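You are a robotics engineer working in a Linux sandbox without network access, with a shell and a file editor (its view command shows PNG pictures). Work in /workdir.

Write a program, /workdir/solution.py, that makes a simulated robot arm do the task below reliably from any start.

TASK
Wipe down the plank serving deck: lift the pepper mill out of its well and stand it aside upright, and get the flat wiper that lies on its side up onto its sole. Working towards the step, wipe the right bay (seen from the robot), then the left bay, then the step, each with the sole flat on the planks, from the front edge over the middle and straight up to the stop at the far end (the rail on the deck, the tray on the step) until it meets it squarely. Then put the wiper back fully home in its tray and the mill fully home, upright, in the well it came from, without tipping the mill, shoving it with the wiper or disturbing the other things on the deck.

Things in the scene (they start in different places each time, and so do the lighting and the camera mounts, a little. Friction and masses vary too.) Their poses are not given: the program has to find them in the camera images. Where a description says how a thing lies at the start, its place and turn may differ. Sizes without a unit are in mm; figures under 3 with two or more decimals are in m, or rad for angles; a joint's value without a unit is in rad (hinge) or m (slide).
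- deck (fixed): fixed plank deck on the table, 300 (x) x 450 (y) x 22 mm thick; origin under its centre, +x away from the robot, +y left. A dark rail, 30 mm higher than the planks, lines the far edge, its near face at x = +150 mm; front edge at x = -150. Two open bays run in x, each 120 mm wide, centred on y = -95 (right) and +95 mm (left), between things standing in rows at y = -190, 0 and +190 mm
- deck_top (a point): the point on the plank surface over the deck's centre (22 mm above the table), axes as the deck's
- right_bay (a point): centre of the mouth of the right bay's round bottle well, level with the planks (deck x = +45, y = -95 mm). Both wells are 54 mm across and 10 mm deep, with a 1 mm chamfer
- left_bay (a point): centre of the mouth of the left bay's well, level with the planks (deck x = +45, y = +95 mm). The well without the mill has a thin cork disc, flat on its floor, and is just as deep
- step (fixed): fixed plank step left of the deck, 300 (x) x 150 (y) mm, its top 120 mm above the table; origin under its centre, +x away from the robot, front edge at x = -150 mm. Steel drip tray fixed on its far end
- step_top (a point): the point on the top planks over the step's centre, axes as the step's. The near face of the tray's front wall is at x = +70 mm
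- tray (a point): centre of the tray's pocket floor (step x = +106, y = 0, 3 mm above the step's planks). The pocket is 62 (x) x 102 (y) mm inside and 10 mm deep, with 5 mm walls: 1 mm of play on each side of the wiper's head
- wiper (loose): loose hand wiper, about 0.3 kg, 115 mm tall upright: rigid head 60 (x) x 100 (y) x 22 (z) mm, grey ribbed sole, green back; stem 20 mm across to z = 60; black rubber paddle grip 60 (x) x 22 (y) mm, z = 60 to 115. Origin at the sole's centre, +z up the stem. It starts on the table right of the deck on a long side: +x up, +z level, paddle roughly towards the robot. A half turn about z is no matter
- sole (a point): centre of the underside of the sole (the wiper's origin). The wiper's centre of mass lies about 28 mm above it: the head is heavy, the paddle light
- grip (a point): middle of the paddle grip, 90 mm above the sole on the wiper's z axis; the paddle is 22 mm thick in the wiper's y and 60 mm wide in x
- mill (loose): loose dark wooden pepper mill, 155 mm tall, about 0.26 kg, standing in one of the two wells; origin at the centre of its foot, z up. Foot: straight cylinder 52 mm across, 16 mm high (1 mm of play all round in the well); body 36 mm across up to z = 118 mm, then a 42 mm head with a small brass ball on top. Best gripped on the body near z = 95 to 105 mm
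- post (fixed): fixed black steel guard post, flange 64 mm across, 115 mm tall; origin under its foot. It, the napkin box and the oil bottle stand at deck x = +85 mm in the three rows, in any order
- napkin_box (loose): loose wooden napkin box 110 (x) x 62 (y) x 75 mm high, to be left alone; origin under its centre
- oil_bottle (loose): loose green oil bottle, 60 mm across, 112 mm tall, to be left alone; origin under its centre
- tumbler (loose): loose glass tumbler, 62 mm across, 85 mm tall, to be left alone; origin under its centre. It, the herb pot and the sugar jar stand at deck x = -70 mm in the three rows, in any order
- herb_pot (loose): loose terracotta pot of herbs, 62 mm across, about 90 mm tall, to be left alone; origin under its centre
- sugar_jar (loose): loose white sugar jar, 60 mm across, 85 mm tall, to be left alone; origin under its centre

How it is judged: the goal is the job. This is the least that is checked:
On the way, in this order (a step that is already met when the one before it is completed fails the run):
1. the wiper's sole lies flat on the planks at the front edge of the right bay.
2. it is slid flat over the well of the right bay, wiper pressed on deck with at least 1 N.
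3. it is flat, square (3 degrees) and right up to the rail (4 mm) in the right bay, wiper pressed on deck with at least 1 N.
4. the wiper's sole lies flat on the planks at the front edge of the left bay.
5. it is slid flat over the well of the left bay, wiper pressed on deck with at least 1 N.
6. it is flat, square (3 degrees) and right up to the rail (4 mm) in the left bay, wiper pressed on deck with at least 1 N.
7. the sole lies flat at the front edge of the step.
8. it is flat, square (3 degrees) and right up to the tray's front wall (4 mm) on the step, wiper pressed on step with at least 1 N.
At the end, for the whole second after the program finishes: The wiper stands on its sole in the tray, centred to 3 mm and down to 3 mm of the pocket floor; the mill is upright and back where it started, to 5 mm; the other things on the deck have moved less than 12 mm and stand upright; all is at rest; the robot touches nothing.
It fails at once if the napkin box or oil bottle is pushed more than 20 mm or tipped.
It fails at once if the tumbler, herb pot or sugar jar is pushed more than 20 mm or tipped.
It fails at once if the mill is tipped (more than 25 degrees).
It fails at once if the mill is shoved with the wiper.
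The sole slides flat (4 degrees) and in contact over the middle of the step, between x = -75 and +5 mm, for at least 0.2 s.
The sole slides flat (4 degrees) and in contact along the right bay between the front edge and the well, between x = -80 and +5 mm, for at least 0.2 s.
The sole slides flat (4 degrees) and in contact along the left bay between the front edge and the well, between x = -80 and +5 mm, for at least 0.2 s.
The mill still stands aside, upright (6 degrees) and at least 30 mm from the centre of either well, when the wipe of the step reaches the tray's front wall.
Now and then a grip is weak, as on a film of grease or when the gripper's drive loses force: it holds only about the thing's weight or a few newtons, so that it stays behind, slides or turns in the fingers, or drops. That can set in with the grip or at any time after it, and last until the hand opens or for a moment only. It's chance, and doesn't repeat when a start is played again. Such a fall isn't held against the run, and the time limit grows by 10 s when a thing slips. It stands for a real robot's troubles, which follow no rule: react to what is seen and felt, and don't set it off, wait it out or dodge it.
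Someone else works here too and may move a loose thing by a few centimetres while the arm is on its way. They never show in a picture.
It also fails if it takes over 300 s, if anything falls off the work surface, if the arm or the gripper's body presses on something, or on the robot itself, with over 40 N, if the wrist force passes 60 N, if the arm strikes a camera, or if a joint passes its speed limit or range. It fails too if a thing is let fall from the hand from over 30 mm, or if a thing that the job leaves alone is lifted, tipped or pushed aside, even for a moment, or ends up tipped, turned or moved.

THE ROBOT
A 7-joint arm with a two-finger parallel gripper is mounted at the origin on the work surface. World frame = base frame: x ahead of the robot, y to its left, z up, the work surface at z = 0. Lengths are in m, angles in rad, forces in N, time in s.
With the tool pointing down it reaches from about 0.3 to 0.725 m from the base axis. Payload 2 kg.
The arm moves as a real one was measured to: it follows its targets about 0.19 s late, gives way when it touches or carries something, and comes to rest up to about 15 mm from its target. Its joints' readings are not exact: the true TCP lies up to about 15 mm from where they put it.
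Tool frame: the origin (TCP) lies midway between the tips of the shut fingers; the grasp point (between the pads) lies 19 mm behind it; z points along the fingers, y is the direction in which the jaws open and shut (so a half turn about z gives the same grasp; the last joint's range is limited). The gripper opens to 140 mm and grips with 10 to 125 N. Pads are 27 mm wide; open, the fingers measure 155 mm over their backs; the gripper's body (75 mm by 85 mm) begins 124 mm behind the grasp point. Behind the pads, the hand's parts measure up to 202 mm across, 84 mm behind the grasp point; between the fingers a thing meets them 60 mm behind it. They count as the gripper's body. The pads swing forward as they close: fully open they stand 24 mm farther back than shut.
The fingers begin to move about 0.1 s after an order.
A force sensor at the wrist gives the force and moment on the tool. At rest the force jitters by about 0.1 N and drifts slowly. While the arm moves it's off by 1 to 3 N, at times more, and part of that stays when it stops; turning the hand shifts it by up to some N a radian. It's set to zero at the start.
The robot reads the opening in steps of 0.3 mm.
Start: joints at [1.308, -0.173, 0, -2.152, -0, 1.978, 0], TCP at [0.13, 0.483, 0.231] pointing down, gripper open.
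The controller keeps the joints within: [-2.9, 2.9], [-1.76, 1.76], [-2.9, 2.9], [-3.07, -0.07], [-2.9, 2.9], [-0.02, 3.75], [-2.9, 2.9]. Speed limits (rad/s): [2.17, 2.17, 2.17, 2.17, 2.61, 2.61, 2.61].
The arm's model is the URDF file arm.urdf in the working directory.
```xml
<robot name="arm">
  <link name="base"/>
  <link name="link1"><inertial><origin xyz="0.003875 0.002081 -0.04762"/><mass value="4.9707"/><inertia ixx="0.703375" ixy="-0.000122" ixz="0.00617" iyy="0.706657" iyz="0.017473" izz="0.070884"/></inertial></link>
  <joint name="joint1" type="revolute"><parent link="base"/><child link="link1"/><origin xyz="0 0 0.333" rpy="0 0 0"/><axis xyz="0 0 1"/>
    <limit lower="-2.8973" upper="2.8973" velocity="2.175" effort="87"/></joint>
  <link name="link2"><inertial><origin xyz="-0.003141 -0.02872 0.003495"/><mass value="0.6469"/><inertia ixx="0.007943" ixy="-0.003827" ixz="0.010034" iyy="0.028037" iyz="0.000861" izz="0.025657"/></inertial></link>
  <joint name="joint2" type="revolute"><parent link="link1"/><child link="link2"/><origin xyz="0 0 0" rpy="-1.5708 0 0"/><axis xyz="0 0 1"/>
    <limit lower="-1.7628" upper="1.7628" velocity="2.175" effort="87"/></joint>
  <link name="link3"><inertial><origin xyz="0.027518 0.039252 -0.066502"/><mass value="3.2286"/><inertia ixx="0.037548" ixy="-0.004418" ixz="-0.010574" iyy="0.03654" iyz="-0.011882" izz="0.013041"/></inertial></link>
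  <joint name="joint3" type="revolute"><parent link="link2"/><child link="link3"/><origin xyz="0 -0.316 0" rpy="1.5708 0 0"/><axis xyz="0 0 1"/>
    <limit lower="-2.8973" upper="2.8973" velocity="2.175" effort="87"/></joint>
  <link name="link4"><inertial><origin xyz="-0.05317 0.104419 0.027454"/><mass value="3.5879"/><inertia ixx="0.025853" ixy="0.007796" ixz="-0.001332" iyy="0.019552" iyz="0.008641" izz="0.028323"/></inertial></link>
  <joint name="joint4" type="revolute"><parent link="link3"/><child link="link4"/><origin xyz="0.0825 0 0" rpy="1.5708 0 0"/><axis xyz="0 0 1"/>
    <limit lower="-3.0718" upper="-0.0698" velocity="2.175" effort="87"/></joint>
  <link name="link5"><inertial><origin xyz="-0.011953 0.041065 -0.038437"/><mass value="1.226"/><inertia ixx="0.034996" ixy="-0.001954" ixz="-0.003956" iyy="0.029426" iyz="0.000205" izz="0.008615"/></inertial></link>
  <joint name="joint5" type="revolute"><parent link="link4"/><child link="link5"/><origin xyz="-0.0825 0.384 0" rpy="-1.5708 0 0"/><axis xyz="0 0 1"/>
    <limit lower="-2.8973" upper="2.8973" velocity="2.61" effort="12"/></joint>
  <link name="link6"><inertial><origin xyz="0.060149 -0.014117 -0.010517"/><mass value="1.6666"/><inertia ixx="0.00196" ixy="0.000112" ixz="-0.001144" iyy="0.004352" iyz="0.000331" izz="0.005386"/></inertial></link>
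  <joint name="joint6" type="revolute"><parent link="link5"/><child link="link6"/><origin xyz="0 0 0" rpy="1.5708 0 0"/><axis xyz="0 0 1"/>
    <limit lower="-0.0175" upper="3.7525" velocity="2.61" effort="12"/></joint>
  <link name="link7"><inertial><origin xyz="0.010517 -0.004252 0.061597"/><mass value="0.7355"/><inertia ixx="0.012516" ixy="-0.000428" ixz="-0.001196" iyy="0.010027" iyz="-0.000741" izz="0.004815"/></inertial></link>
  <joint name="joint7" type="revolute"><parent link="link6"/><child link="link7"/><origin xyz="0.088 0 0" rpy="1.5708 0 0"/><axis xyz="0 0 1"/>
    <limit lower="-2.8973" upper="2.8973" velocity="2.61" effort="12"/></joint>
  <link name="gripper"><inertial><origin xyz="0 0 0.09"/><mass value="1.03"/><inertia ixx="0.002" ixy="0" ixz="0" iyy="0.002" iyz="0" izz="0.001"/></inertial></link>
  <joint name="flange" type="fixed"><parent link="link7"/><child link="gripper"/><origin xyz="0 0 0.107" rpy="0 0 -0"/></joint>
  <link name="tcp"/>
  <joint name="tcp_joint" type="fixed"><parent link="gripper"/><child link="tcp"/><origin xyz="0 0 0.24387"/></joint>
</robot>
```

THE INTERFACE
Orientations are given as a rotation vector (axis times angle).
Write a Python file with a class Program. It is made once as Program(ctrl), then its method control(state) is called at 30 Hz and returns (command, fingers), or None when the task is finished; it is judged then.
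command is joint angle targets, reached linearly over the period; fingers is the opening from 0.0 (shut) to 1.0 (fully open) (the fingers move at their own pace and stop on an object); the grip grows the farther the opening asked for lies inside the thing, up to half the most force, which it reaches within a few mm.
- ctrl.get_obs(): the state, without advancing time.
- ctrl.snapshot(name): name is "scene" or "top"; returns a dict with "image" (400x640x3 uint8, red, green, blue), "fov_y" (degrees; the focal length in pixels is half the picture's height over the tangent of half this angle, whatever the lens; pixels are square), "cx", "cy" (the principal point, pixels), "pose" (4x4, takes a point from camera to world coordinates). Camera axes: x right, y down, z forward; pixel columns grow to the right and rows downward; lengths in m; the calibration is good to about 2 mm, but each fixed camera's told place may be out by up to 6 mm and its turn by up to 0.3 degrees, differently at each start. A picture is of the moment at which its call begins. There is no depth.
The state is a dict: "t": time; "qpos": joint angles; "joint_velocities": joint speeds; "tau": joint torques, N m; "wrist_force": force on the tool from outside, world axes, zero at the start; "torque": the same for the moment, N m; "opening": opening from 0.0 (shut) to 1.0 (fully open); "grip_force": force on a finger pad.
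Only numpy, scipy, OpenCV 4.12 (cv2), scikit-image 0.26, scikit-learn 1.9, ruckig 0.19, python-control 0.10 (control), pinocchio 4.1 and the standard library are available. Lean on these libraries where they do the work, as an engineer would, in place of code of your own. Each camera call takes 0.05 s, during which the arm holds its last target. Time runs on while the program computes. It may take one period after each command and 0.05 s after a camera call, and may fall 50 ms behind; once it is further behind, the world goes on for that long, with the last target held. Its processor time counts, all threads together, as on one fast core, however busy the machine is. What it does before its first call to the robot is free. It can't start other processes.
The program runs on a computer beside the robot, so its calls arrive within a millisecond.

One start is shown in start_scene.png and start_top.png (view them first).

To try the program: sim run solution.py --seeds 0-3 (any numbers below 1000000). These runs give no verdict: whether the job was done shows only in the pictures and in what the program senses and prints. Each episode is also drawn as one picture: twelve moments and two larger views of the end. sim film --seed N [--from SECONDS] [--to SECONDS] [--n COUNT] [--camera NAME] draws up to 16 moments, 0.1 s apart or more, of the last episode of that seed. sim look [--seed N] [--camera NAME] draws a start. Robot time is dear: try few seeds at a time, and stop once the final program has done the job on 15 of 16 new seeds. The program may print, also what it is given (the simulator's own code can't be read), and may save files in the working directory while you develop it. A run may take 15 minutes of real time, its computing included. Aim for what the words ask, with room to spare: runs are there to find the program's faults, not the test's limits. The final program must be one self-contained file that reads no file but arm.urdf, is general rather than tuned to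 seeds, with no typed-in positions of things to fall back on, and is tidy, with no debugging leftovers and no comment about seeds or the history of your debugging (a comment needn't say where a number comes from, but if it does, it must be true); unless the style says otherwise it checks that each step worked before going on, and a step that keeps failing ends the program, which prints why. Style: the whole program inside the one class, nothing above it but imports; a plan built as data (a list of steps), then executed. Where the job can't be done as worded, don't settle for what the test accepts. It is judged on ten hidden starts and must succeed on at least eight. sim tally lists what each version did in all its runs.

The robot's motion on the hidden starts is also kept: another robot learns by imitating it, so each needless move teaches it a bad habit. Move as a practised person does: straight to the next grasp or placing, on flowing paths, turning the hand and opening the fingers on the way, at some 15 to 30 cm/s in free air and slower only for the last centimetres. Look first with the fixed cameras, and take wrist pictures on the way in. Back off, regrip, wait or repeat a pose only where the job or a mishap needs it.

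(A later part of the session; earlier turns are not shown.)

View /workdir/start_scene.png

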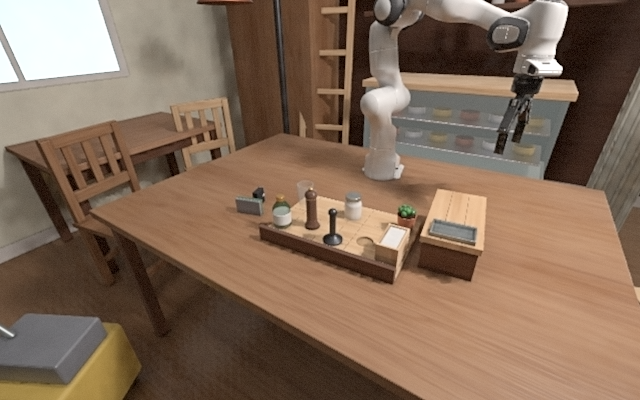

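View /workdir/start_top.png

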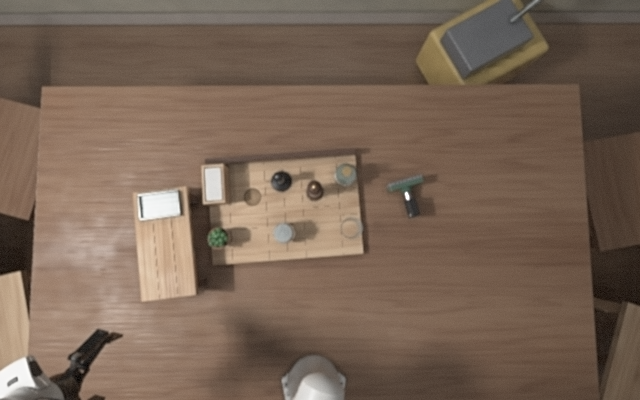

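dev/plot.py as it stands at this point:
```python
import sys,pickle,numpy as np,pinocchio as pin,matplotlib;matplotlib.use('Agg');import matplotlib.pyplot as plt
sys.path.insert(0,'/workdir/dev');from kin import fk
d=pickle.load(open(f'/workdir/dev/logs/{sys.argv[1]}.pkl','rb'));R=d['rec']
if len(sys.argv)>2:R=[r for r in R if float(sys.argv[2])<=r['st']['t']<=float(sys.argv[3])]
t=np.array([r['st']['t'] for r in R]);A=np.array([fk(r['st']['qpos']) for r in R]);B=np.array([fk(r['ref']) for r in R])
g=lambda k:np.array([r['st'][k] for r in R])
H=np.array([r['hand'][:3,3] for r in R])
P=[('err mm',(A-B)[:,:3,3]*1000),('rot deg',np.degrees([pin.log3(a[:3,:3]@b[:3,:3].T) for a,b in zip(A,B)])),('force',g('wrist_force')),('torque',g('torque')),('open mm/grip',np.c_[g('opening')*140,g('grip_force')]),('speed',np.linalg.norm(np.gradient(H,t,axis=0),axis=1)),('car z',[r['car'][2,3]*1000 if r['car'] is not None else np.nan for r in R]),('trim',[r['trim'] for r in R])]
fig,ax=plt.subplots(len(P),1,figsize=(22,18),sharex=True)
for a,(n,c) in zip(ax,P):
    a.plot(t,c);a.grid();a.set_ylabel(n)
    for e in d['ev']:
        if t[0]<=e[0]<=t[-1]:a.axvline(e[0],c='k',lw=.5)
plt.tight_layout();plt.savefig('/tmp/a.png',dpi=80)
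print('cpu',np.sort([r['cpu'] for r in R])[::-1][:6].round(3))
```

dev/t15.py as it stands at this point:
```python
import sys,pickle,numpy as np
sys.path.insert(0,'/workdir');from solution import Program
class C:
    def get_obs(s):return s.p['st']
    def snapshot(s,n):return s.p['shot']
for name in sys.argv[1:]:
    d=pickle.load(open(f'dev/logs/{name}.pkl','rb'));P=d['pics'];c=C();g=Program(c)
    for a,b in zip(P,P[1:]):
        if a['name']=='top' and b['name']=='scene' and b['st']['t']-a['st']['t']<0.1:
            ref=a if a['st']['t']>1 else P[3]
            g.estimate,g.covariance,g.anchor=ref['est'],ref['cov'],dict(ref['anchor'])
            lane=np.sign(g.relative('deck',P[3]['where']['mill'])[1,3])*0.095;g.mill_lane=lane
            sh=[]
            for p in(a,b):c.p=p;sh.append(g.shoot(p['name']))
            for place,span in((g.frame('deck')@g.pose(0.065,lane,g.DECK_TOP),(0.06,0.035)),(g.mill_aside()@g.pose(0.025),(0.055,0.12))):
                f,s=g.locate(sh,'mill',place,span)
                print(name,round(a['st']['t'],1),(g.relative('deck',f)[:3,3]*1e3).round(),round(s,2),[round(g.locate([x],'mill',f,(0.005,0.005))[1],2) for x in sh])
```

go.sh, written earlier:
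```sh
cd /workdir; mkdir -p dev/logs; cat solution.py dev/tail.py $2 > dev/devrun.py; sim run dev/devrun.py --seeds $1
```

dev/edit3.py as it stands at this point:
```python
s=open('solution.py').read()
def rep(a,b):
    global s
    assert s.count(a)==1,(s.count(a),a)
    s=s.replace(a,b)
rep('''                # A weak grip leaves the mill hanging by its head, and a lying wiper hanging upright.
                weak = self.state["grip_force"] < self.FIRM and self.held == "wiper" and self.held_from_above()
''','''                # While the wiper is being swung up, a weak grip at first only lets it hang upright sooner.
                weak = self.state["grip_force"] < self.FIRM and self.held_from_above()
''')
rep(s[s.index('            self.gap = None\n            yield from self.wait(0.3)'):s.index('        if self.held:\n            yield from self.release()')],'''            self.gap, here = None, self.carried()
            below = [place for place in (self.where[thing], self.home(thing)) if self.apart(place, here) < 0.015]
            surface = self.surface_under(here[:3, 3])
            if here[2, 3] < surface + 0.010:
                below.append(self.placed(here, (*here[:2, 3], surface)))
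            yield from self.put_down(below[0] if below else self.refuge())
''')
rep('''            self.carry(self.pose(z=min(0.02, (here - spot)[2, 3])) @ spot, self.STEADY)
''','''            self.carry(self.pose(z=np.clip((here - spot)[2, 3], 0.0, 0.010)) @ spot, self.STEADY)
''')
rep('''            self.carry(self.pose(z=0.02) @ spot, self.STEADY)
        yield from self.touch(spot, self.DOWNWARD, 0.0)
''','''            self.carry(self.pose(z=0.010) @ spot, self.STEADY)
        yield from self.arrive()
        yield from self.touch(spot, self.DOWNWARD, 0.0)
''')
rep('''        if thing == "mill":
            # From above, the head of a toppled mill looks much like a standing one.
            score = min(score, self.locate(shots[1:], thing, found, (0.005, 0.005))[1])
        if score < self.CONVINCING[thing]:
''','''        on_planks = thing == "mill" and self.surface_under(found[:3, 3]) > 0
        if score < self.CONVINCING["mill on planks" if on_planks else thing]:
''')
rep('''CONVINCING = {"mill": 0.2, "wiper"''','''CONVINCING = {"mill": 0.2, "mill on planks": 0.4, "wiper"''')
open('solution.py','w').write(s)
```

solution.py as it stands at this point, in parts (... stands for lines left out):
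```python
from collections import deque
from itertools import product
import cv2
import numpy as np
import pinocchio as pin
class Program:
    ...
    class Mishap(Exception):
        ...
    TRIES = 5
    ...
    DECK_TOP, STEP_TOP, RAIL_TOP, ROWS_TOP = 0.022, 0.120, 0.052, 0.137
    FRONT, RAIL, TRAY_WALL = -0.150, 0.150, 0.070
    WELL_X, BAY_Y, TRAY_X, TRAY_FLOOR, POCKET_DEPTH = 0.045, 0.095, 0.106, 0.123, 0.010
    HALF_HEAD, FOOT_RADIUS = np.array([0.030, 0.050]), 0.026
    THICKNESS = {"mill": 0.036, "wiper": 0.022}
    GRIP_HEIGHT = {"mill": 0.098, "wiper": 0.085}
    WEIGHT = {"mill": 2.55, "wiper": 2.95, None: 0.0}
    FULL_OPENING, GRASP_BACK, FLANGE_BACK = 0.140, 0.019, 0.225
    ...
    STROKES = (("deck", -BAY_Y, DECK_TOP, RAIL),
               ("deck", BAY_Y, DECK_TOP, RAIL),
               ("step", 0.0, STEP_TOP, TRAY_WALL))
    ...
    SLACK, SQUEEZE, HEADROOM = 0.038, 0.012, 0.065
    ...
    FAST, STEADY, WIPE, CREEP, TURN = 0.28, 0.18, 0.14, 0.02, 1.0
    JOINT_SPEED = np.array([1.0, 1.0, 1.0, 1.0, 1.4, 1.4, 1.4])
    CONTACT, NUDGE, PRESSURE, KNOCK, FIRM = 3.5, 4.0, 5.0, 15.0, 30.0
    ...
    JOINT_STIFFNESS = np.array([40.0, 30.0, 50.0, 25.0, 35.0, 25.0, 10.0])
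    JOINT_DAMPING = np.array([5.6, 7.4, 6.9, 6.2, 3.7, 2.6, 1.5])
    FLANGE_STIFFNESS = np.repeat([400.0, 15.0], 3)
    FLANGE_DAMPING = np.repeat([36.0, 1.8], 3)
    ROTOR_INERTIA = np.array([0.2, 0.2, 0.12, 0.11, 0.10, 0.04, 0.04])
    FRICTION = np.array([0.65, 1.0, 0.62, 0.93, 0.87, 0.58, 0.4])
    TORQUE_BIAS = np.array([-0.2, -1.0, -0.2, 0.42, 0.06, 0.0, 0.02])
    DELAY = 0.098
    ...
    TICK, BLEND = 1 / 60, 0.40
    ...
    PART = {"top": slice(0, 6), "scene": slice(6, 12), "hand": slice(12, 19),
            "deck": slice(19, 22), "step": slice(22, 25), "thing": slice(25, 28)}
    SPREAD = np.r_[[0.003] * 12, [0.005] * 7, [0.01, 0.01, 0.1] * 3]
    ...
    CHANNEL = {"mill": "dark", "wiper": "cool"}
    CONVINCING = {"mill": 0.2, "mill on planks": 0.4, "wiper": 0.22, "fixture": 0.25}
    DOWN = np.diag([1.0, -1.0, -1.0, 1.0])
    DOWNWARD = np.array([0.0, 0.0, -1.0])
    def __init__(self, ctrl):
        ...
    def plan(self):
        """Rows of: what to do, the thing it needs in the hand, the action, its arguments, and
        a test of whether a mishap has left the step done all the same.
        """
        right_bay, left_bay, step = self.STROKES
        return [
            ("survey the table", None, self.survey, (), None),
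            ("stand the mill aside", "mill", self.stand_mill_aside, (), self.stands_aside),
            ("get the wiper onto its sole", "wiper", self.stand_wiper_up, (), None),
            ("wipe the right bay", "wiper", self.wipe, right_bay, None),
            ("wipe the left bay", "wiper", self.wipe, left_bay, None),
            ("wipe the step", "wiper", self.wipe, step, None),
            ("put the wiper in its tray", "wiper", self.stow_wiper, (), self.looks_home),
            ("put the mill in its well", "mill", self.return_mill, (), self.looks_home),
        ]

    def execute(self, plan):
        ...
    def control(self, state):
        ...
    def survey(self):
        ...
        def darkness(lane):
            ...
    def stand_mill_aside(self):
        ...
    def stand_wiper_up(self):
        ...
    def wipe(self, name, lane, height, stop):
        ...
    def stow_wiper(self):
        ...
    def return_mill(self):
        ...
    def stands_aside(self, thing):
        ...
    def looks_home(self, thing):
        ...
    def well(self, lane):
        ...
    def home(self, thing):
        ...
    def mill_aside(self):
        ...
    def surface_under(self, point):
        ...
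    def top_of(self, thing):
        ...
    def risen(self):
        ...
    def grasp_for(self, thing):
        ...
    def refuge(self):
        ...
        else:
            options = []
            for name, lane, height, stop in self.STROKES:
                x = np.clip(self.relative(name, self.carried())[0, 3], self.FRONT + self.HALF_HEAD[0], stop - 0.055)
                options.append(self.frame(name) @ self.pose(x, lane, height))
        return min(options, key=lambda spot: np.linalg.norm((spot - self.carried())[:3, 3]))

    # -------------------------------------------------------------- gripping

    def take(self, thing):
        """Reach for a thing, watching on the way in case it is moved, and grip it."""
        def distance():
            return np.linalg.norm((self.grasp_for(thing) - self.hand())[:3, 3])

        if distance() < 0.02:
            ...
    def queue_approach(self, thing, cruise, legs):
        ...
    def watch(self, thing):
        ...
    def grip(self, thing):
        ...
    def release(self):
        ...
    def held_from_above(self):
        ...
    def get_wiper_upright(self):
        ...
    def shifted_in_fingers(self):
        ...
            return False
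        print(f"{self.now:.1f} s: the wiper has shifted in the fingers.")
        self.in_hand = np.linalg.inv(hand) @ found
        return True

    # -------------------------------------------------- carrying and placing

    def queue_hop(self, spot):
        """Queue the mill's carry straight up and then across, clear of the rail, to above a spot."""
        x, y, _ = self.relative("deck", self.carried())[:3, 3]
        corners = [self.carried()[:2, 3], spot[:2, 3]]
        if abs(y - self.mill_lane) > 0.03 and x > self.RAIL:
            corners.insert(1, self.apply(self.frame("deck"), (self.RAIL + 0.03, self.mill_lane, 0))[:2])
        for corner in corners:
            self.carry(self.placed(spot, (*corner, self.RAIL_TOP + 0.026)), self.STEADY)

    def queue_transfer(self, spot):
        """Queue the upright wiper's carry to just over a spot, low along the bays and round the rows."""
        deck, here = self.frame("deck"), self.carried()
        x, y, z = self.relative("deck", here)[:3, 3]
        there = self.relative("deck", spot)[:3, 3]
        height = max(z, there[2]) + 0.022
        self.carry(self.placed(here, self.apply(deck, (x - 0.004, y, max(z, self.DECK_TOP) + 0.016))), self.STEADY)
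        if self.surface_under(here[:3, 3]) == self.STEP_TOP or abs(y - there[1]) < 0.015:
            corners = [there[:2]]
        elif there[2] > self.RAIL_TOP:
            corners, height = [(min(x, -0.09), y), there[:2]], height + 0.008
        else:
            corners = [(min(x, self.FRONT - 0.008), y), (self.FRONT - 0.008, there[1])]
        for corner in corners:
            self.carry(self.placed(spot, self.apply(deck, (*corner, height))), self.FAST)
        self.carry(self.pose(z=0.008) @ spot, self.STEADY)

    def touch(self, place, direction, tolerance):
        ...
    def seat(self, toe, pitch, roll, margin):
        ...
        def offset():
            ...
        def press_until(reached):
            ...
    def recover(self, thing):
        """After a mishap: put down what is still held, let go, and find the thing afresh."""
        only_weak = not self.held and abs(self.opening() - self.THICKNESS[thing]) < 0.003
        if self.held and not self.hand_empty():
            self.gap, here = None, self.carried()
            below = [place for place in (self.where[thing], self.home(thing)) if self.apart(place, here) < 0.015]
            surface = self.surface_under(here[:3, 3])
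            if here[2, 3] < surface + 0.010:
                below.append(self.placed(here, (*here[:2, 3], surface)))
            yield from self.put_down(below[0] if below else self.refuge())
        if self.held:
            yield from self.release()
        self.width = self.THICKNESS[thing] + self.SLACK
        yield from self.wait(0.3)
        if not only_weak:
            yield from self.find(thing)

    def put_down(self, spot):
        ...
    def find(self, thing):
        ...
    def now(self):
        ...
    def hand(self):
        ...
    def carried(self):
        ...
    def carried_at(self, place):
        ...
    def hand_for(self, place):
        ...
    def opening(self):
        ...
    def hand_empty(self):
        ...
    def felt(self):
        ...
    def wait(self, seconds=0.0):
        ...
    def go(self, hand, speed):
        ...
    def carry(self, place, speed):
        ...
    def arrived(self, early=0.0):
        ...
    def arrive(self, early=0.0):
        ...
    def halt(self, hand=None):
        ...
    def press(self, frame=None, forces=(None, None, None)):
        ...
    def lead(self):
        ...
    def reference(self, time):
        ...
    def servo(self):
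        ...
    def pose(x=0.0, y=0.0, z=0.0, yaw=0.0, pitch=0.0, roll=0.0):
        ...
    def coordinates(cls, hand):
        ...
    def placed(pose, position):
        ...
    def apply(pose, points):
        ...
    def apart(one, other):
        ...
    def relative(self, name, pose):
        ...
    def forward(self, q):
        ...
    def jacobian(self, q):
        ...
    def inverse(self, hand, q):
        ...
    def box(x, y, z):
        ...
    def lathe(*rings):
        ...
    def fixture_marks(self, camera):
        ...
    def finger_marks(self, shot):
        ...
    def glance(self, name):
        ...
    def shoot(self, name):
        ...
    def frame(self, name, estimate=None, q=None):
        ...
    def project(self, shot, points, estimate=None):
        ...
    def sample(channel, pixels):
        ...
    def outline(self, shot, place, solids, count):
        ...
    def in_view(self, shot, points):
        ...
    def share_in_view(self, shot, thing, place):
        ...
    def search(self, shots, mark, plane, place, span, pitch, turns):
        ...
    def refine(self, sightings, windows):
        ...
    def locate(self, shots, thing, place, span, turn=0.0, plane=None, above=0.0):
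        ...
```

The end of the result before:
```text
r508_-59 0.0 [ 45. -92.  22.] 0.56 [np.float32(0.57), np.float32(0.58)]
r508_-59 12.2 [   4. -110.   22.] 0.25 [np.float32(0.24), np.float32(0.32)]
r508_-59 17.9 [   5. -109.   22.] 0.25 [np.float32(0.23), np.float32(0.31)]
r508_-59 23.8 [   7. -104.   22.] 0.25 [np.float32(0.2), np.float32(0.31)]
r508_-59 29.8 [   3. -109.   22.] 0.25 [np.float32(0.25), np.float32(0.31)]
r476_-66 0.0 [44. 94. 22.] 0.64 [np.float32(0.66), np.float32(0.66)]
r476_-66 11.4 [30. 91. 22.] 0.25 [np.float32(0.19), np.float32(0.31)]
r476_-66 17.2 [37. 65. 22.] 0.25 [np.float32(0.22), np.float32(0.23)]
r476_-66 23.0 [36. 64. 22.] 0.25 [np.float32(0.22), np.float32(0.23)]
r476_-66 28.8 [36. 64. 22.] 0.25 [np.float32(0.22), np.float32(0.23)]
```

```bash
cd /workdir && cat > dev/inject.py <<'E'

# Test rig: loosens the finger command to imitate a weak grip, and falsifies a remembered place to imitate a moved thing.
_Logged = Program
class Program(_Logged):
    def __init__(s, ctrl):
        super().__init__(ctrl); s.todo=list(FAULTS); s.active=None; s.moves=dict(MOVES)
    def watch(s,th):
        key=(th,s.stepname)
        if key in s.moves and np.linalg.norm((s.grasp_for(th)-s.hand())[:3,3])<s.moves[key][0]:
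            _,dx,dy,yaw=s.moves.pop(key);w=s.where[th]
            s.where[th]=s.placed(s.pose(yaw=yaw)@w,w[:3,3]+(dx,dy,0));print(f'   {s.now:.1f} INJECT moved',th)
        return (yield from super().watch(th))
    def control(s,st):
        real=st['grip_force'];a=s.active
        if a and (a['grease'] or s.now<a['t']+0.3) and st['opening']*0.14>a['gap']-0.004:
            st=dict(st,grip_force=60.0,opening=a['gap']/0.14)
        r=super().control(st)
        if r is None: return r
        if not s.active and s.todo and s.held and s.stepname.startswith(s.todo[0][0]) and s.todo[0][1](s):
            _,_,force,dur,grease=s.todo.pop(0)
            s.active=dict(force=force,end=s.now+dur,grease=grease,gap=s.opening(),cmd=s.opening()+0.0009,t=s.now,next=s.now+0.21);print(f'   {s.now:.1f} INJECT weak',s.stepname,force,dur,grease)
        if s.active:
            a=s.active
            if not s.held or s.now>a['end']: s.active=None
            else:
                if s.now>a['next']: a['cmd']+=(real-a['force'])/33000;a['next']=s.now+0.19
                s.rec[-1]['st']=dict(s.rec[-1]['st'],grip_force=real)
                return r[0],a['cmd']/0.14
        return r
E
cat > dev/fc.py <<'E'
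FAULTS=[('stand the mill',lambda s:s.now>s.t0+0.05,1.4,99,False),
        ('wipe the step',lambda s:s.now>s.t0+0.1,1.6,99,False),
        ('put the wiper',lambda s:s.now>s.t0+0.02,1.6,99,True),
        ('put the mill',lambda s:s.now>s.t0+1.7,1.6,99,False)]
MOVES={}
E
bash dev/go.sh 17 "dev/inject.py dev/fc.py"; sim tally dev/devrun.py | tail -1; python dev/plot.py r476_-66
```

View /tmp/a.png

```text
seed 17: ran (75.46 s, 1.38 s of it while the program computed)
  peaks (forces smoothed over 0.04 s; joint_speed as a share of its limit): {'wrist_N': 8.34, 'joint_speed': 0.54}
  printed:
       4.1 INJECT weak stand the mill aside 1.4 99 False
    4.4 s, trying to stand the mill aside: the grip on the mill is failing.
       8.4 found mill [45. 95. 12.] up 1.0 z-axis [0. 0.] x-axis [ 1. -0.]
       32.0 INJECT weak wipe the step 1.6 99 False
    32.3 s, trying to wipe the step: the grip on the wiper is failing.
       37.7 found wiper [66. 97. 22.] up 1.0 z-axis [0. 0.] x-axis [-1.   -0.01]
       45.7 INJECT weak put the wiper in its tray 1.6 99 True
    47.3 s, trying to put the wiper in its tray: the wiper gives way in the fingers.
       52.7 found wiper [-46. 321. 120.] up 1.0 z-axis [0. 0.] x-axis [-1.   -0.03]
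       65.7 INJECT weak put the mill in its well 1.6 99 False
    66.0 s, trying to put the mill in its well: the grip on the mill is failing.
    70.9 s, trying to put the mill in its well: the mill is nowhere to be seen in a posture it can be taken in.
    71.9 s, trying to put the mill in its well: the mill is nowhere to be seen in a posture it can be taken in.
    72.9 s, trying to put the mill in its well: the mill is nowhere to be seen in a posture it can be taken in.
    73.9 s, trying to put the mill in its well: the mill is nowhere to be seen in a posture it can be taken in.
    Stopped: could not put the mill in its well in 5 tries.
    r476_-66 +5.4! +1.6 +2.9 +2.2 -0.2 -0.5 +0.0! -1.2 -0.8 +3.7! -0.1 -0.6 seat[-0.6 -1.8  0.7] +0.0! | min grip 0.1
seed 17 drawn, picture: /workdir/pics/film_48_17.png
1 run
version 10, dev/devrun.py as it stands: 1 runs, on seeds 17; peak wrist force 8 N, highest fall 1 mm, largest shift of a thing to be left alone 203 mm
cpu [0.498 0.467 0.256 0.038 0.033 0.032]
```

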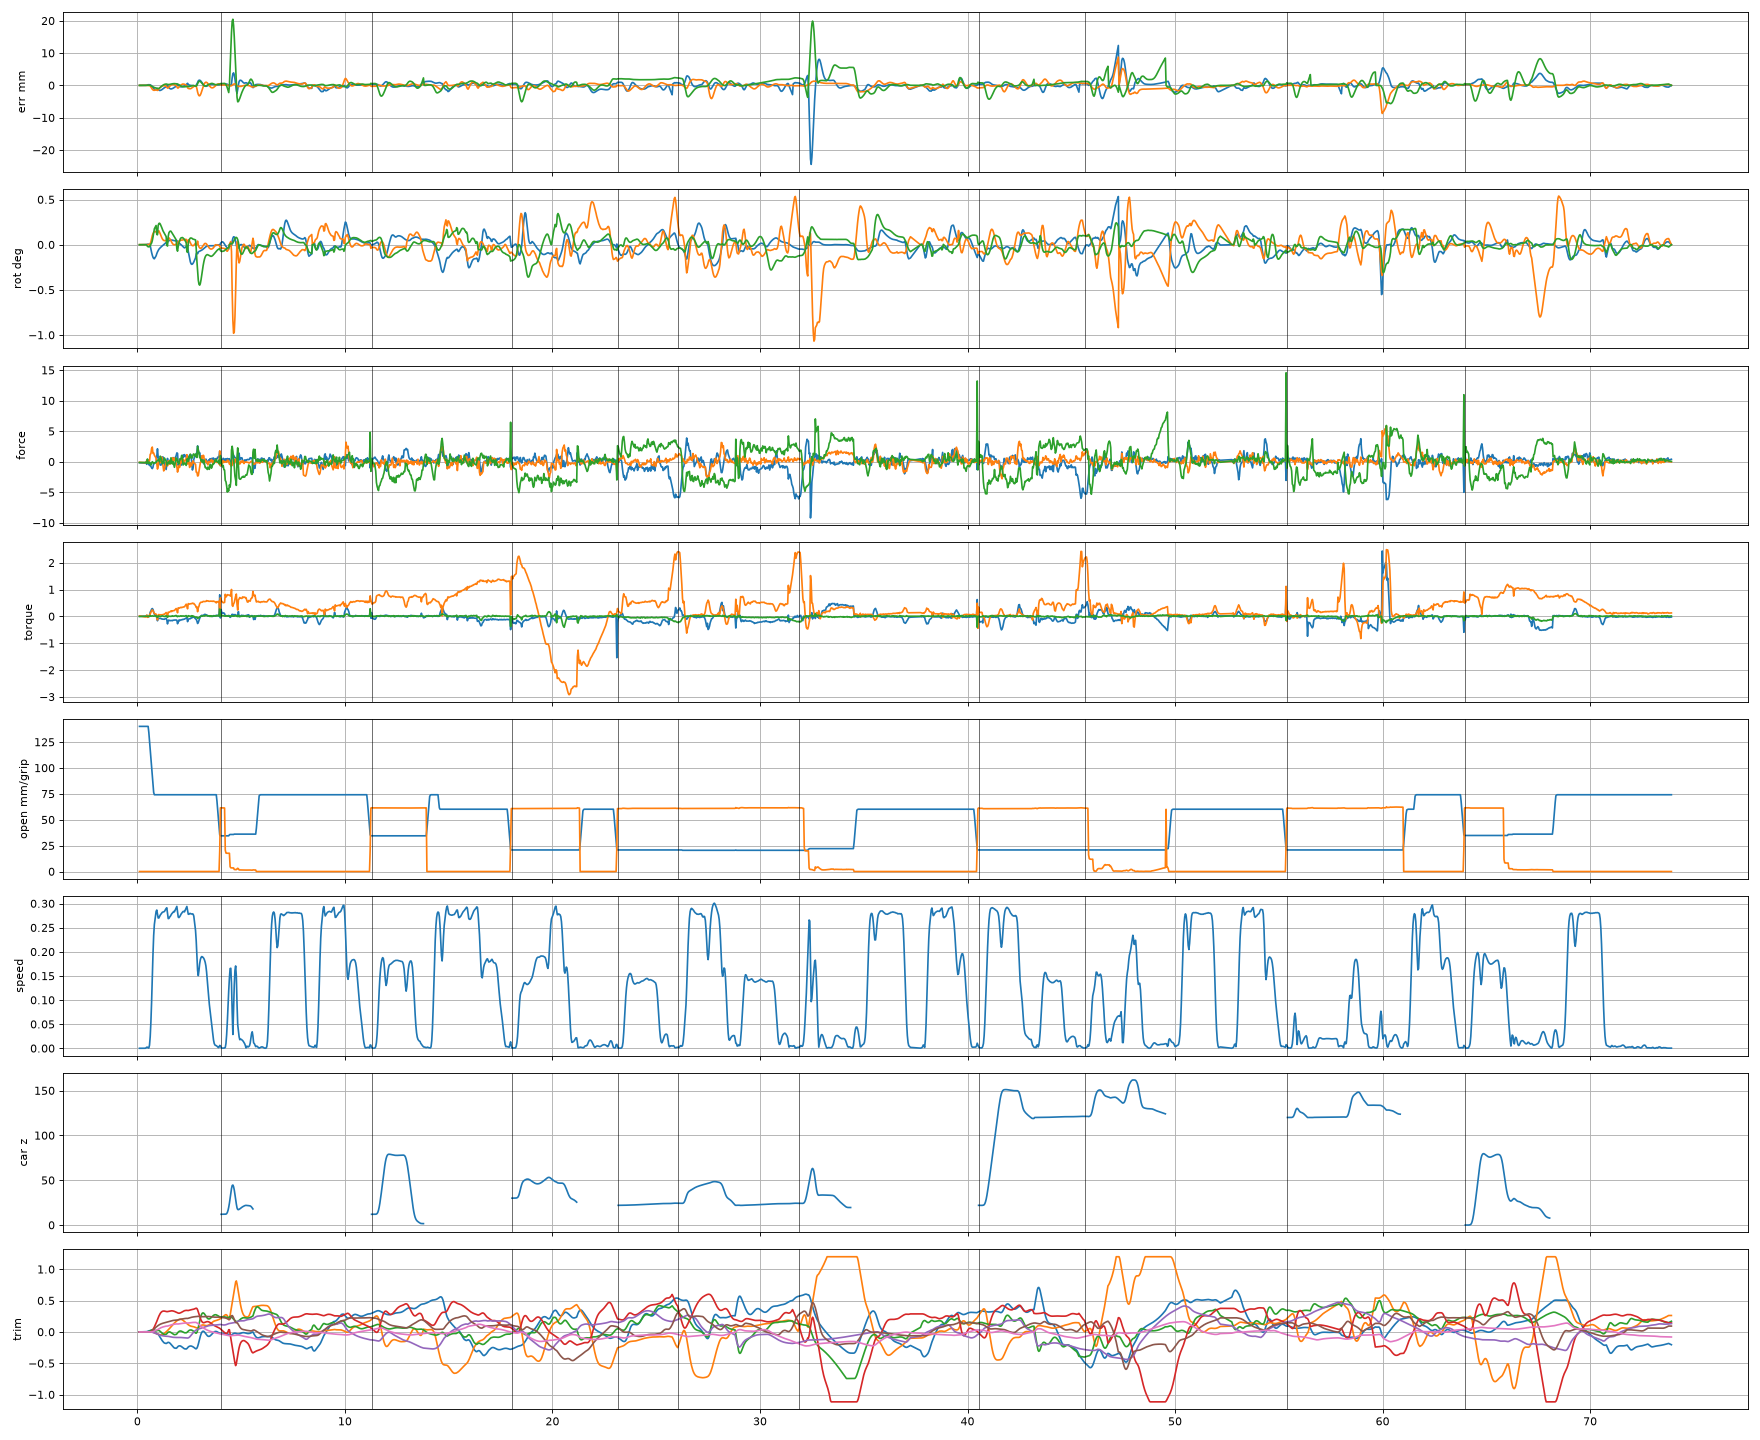

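```bash
cd /workdir && cat > dev/edit4.py <<'E'
s=open('solution.py').read()
def rep(a,b):
    global s
    assert s.count(a)==1,(s.count(a),a)
    s=s.replace(a,b)
rep(s[s.index('            self.gap, here = None, self.carried()'):s.index('        if self.held:\n            yield from self.release()')],'''            self.gap = None
            yield from self.put_down(self.spot_below() or self.refuge())
'''.replace('self.spot_below() or self.refuge()','self.resting_place()'))
rep('''    # -------------------------------------------------------------- gripping
''','''    def resting_place(self):
        """Where to put the carried thing down after a mishap: right below it if that is safe."""
        here = self.carried()
        safe = [self.where[self.held]] + ([self.home("wiper")] if self.held == "wiper" else [])
        for place in safe:
            if self.apart(place, here) < 0.015:
                return place
        height = here[2, 3] - self.surface_under(here[:3, 3])
        on_rim = self.held == "mill" and self.apart(self.home("mill"), here) < 0.04 and height > -self.POCKET_DEPTH
        return self.pose(z=-max(height, 0.0)) @ here if height < 0.010 and not on_rim else self.refuge()

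    # -------------------------------------------------------------- gripping
''')
rep(s[s.index('    def queue_hop(self'):s.index('    def queue_transfer(self')],'''    def queue_hop(self, spot):
        """Queue the mill's carry straight up and then across, over the rail if need be, to above a spot."""
        x, y, _ = self.relative("deck", self.carried())[:3, 3]
        near_rail = max(x, self.relative("deck", spot)[0, 3]) > self.RAIL - 0.035
        height = (self.RAIL_TOP if near_rail else self.DECK_TOP) + 0.026
        corners = [self.carried()[:2, 3], spot[:2, 3]]
        if abs(y - self.mill_lane) > 0.03 and x > self.RAIL:
            corners.insert(1, self.apply(self.frame("deck"), (self.RAIL + 0.03, self.mill_lane, 0))[:2])
        for corner in corners:
            self.carry(self.placed(spot, (*corner, height)), self.STEADY)

''')
open('solution.py','w').write(s)
E
python dev/edit4.py
cat > dev/fd.py <<'E'
FAULTS=[('stand the mill',lambda s:s.now>s.t0+0.9,1.5,99,False),
        ('get the wiper',lambda s:s.now>s.t0+0.02,1.7,0.9,False),
        ('put the mill',lambda s:s.now>s.t0+1.7,1.6,99,False),
        ('put the mill',lambda s:s.feeling and s.attempt and s.gap is None and s.now>s.t0+0.5 and s.now<s.t0+2.5,1.6,99,False)]
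MOVES={}
E
bash dev/go.sh 17-18 "dev/inject.py dev/fd.py"; sim tally dev/devrun.py | tail -1
```

```text
seed 17: ran (54.02 s, 0.32 s of it while the program computed)
  peaks (forces smoothed over 0.04 s; joint_speed as a share of its limit): {'wrist_N': 8.45, 'joint_speed': 0.54}
  printed:
       5.0 INJECT weak stand the mill aside 1.5 99 False
    5.3 s, trying to stand the mill aside: the grip on the mill is failing.
       10.9 found mill [105.  96.  22.] up 1.0 z-axis [0. 0.] x-axis [1.   0.07]
       20.1 INJECT weak get the wiper onto its sole 1.7 0.9 False
    22.1 s: the wiper has shifted in the fingers.
       46.2 INJECT weak put the mill in its well 1.6 99 False
    48.2 s, trying to put the mill in its well: the mill gives way in the fingers.
       52.5 found mill [45. 95. 12.] up 1.0 z-axis [0. 0.] x-axis [ 1. -0.]
    Done after 52.6 s.
    r476_-66 +0.0! +1.1 +0.1 +3.7 -0.1 -0.4 +0.2 -0.5 seat[-0.6 -1.   0.9] -2.5! | min grip 1.0
seed 18: ran (14.62 s, 0.26 s of it while the program computed)
  peaks (forces smoothed over 0.04 s; joint_speed as a share of its limit): {'wrist_N': 5.34, 'joint_speed': 0.34}
  printed:
       4.8 INJECT weak stand the mill aside 1.5 99 False
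    5.1 s, trying to stand the mill aside: the grip on the mill is failing.
    10.3 s, trying to stand the mill aside: the mill is nowhere to be seen in a posture it can be taken in.
    11.3 s, trying to stand the mill aside: the mill is nowhere to be seen in a posture it can be taken in.
    12.3 s, trying to stand the mill aside: the mill is nowhere to be seen in a posture it can be taken in.
    13.2 s, trying to stand the mill aside: the mill is nowhere to be seen in a posture it can be taken in.
    Stopped: could not stand the mill aside in 5 tries.
    r512_53 +0.1! | min grip 1.5
seed 17 drawn, picture: /workdir/pics/film_50_17.png
seed 18 drawn, picture: /workdir/pics/film_50_18.png
2 run
version 11, dev/devrun.py as it stands: 2 runs, on seeds 17-18; peak wrist force 8 N, highest fall 0 mm, largest shift of a thing to be left alone 62 mm
```

```bash
cd /workdir && python dev/plot.py r512_53 4.5 9; cat > dev/zoom.py <<'E'
import cv2,os,numpy as np,sys
im=cv2.imread('pics/'+sorted(os.listdir('pics'),key=lambda f:os.path.getmtime('pics/'+f))[-1]);h,w=im.shape[0]//4,im.shape[1]//4
x,y=map(int,sys.argv[1:3])
cv2.imwrite('/tmp/b.png',np.vstack([np.hstack([cv2.resize(im[r*h+y:r*h+y+115,c*w+x:c*w+x+115],None,fx=3.2,fy=3.2,interpolation=cv2.INTER_CUBIC) for c in range(4)]) for r in range(4)]))
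E
sim film --seed 18 --from 5.0 --to 10 --n 16; python dev/zoom.py 90 55
```

View /tmp/a.png

View /tmp/b.png

```text
cpu [0.001 0.001 0.001 0.001 0.001 0.001]
picture: /workdir/pics/part_6_18.png
```

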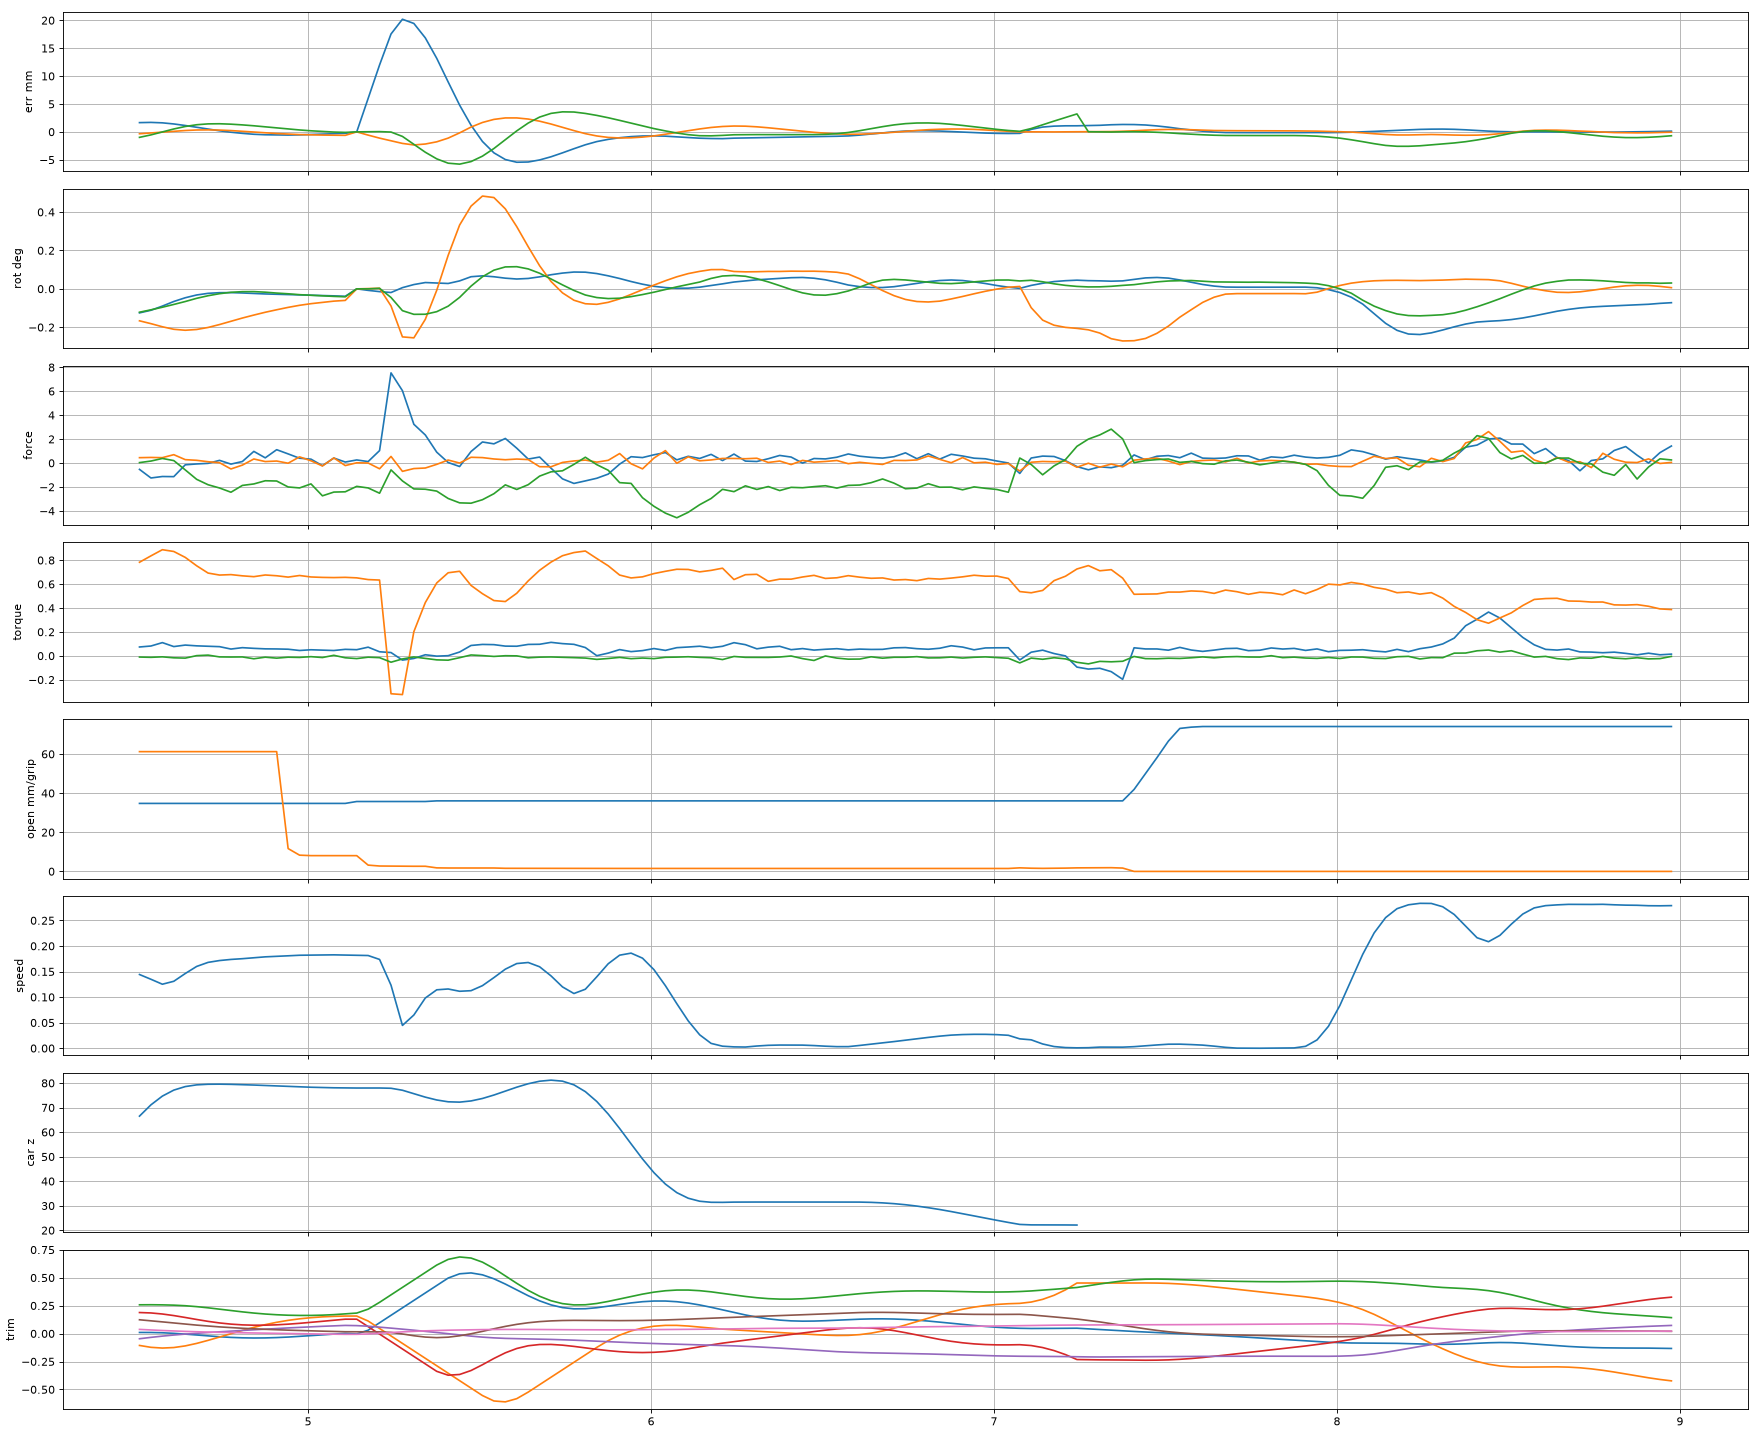

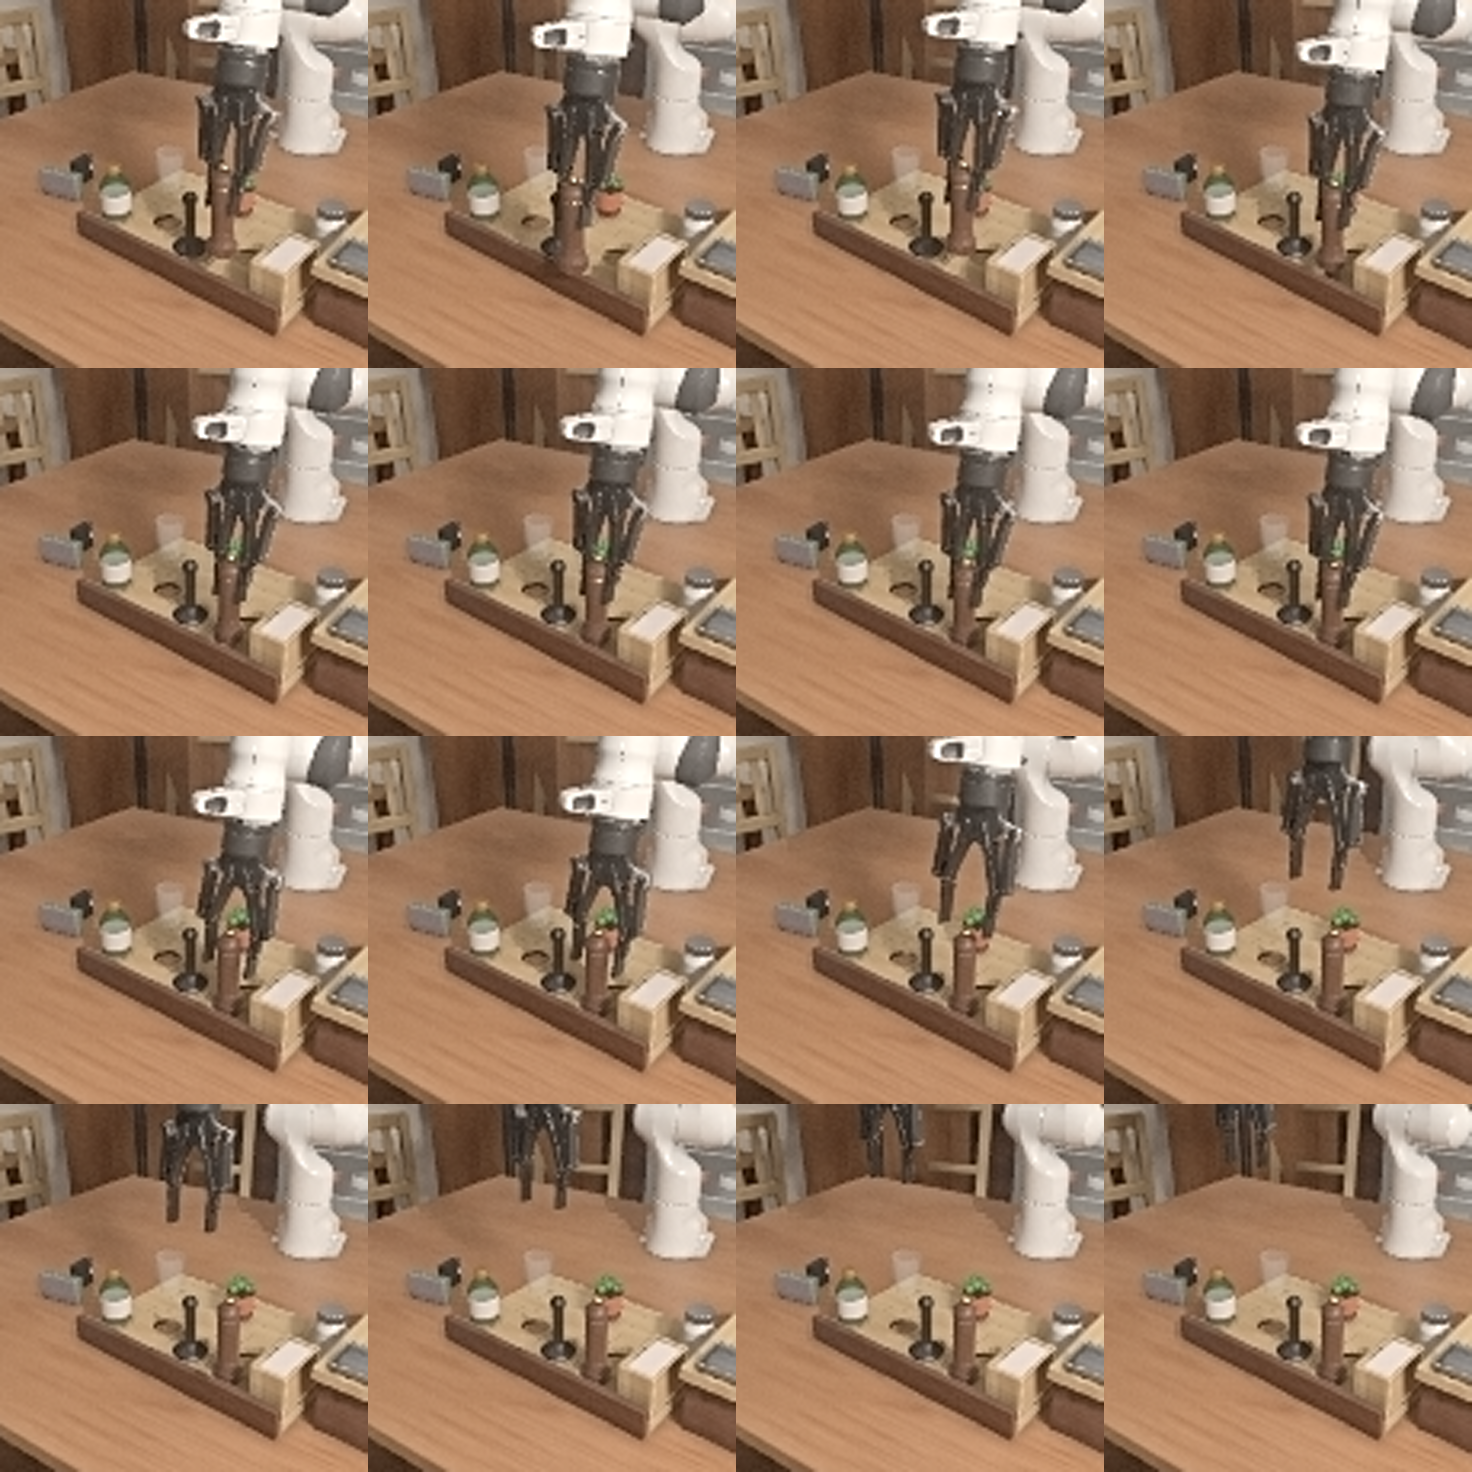

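```bash
cd /workdir && OMP_NUM_THREADS=1 python dev/t15.py r512_53 r476_-66 | grep "22\.\]"; python - <<'E'
import pickle,numpy as np
d=pickle.load(open('/workdir/dev/logs/r512_53.pkl','rb'));R=d['rec']
v=np.array([r['st']['joint_velocities'] for r in R if r['st']['t']>11]);print(v.std(0))
E
```

```text
r512_53 0.0 [45. 94. 22.] 0.41 [np.float32(0.4), np.float32(0.46)]
r512_53 10.2 [106.  93.  22.] 0.36 [np.float32(0.25), np.float32(0.48)]
r512_53 11.2 [105.  92.  22.] 0.36 [np.float32(0.24), np.float32(0.47)]
r512_53 12.2 [106.  93.  22.] 0.36 [np.float32(0.25), np.float32(0.47)]
r512_53 13.1 [106.  93.  22.] 0.36 [np.float32(0.25), np.float32(0.48)]
r476_-66 0.0 [44. 94. 22.] 0.64 [np.float32(0.66), np.float32(0.66)]
r476_-66 10.7 [105.  96.  22.] 0.55 [np.float32(0.37), np.float32(0.7)]
r476_-66 52.4 [44. 94. 22.] 0.6 [np.float32(0.6), np.float32(0.67)]
[0.0329255  0.00458652 0.02846009 0.00057379 0.01458323 0.00058602
 0.01279107]
```

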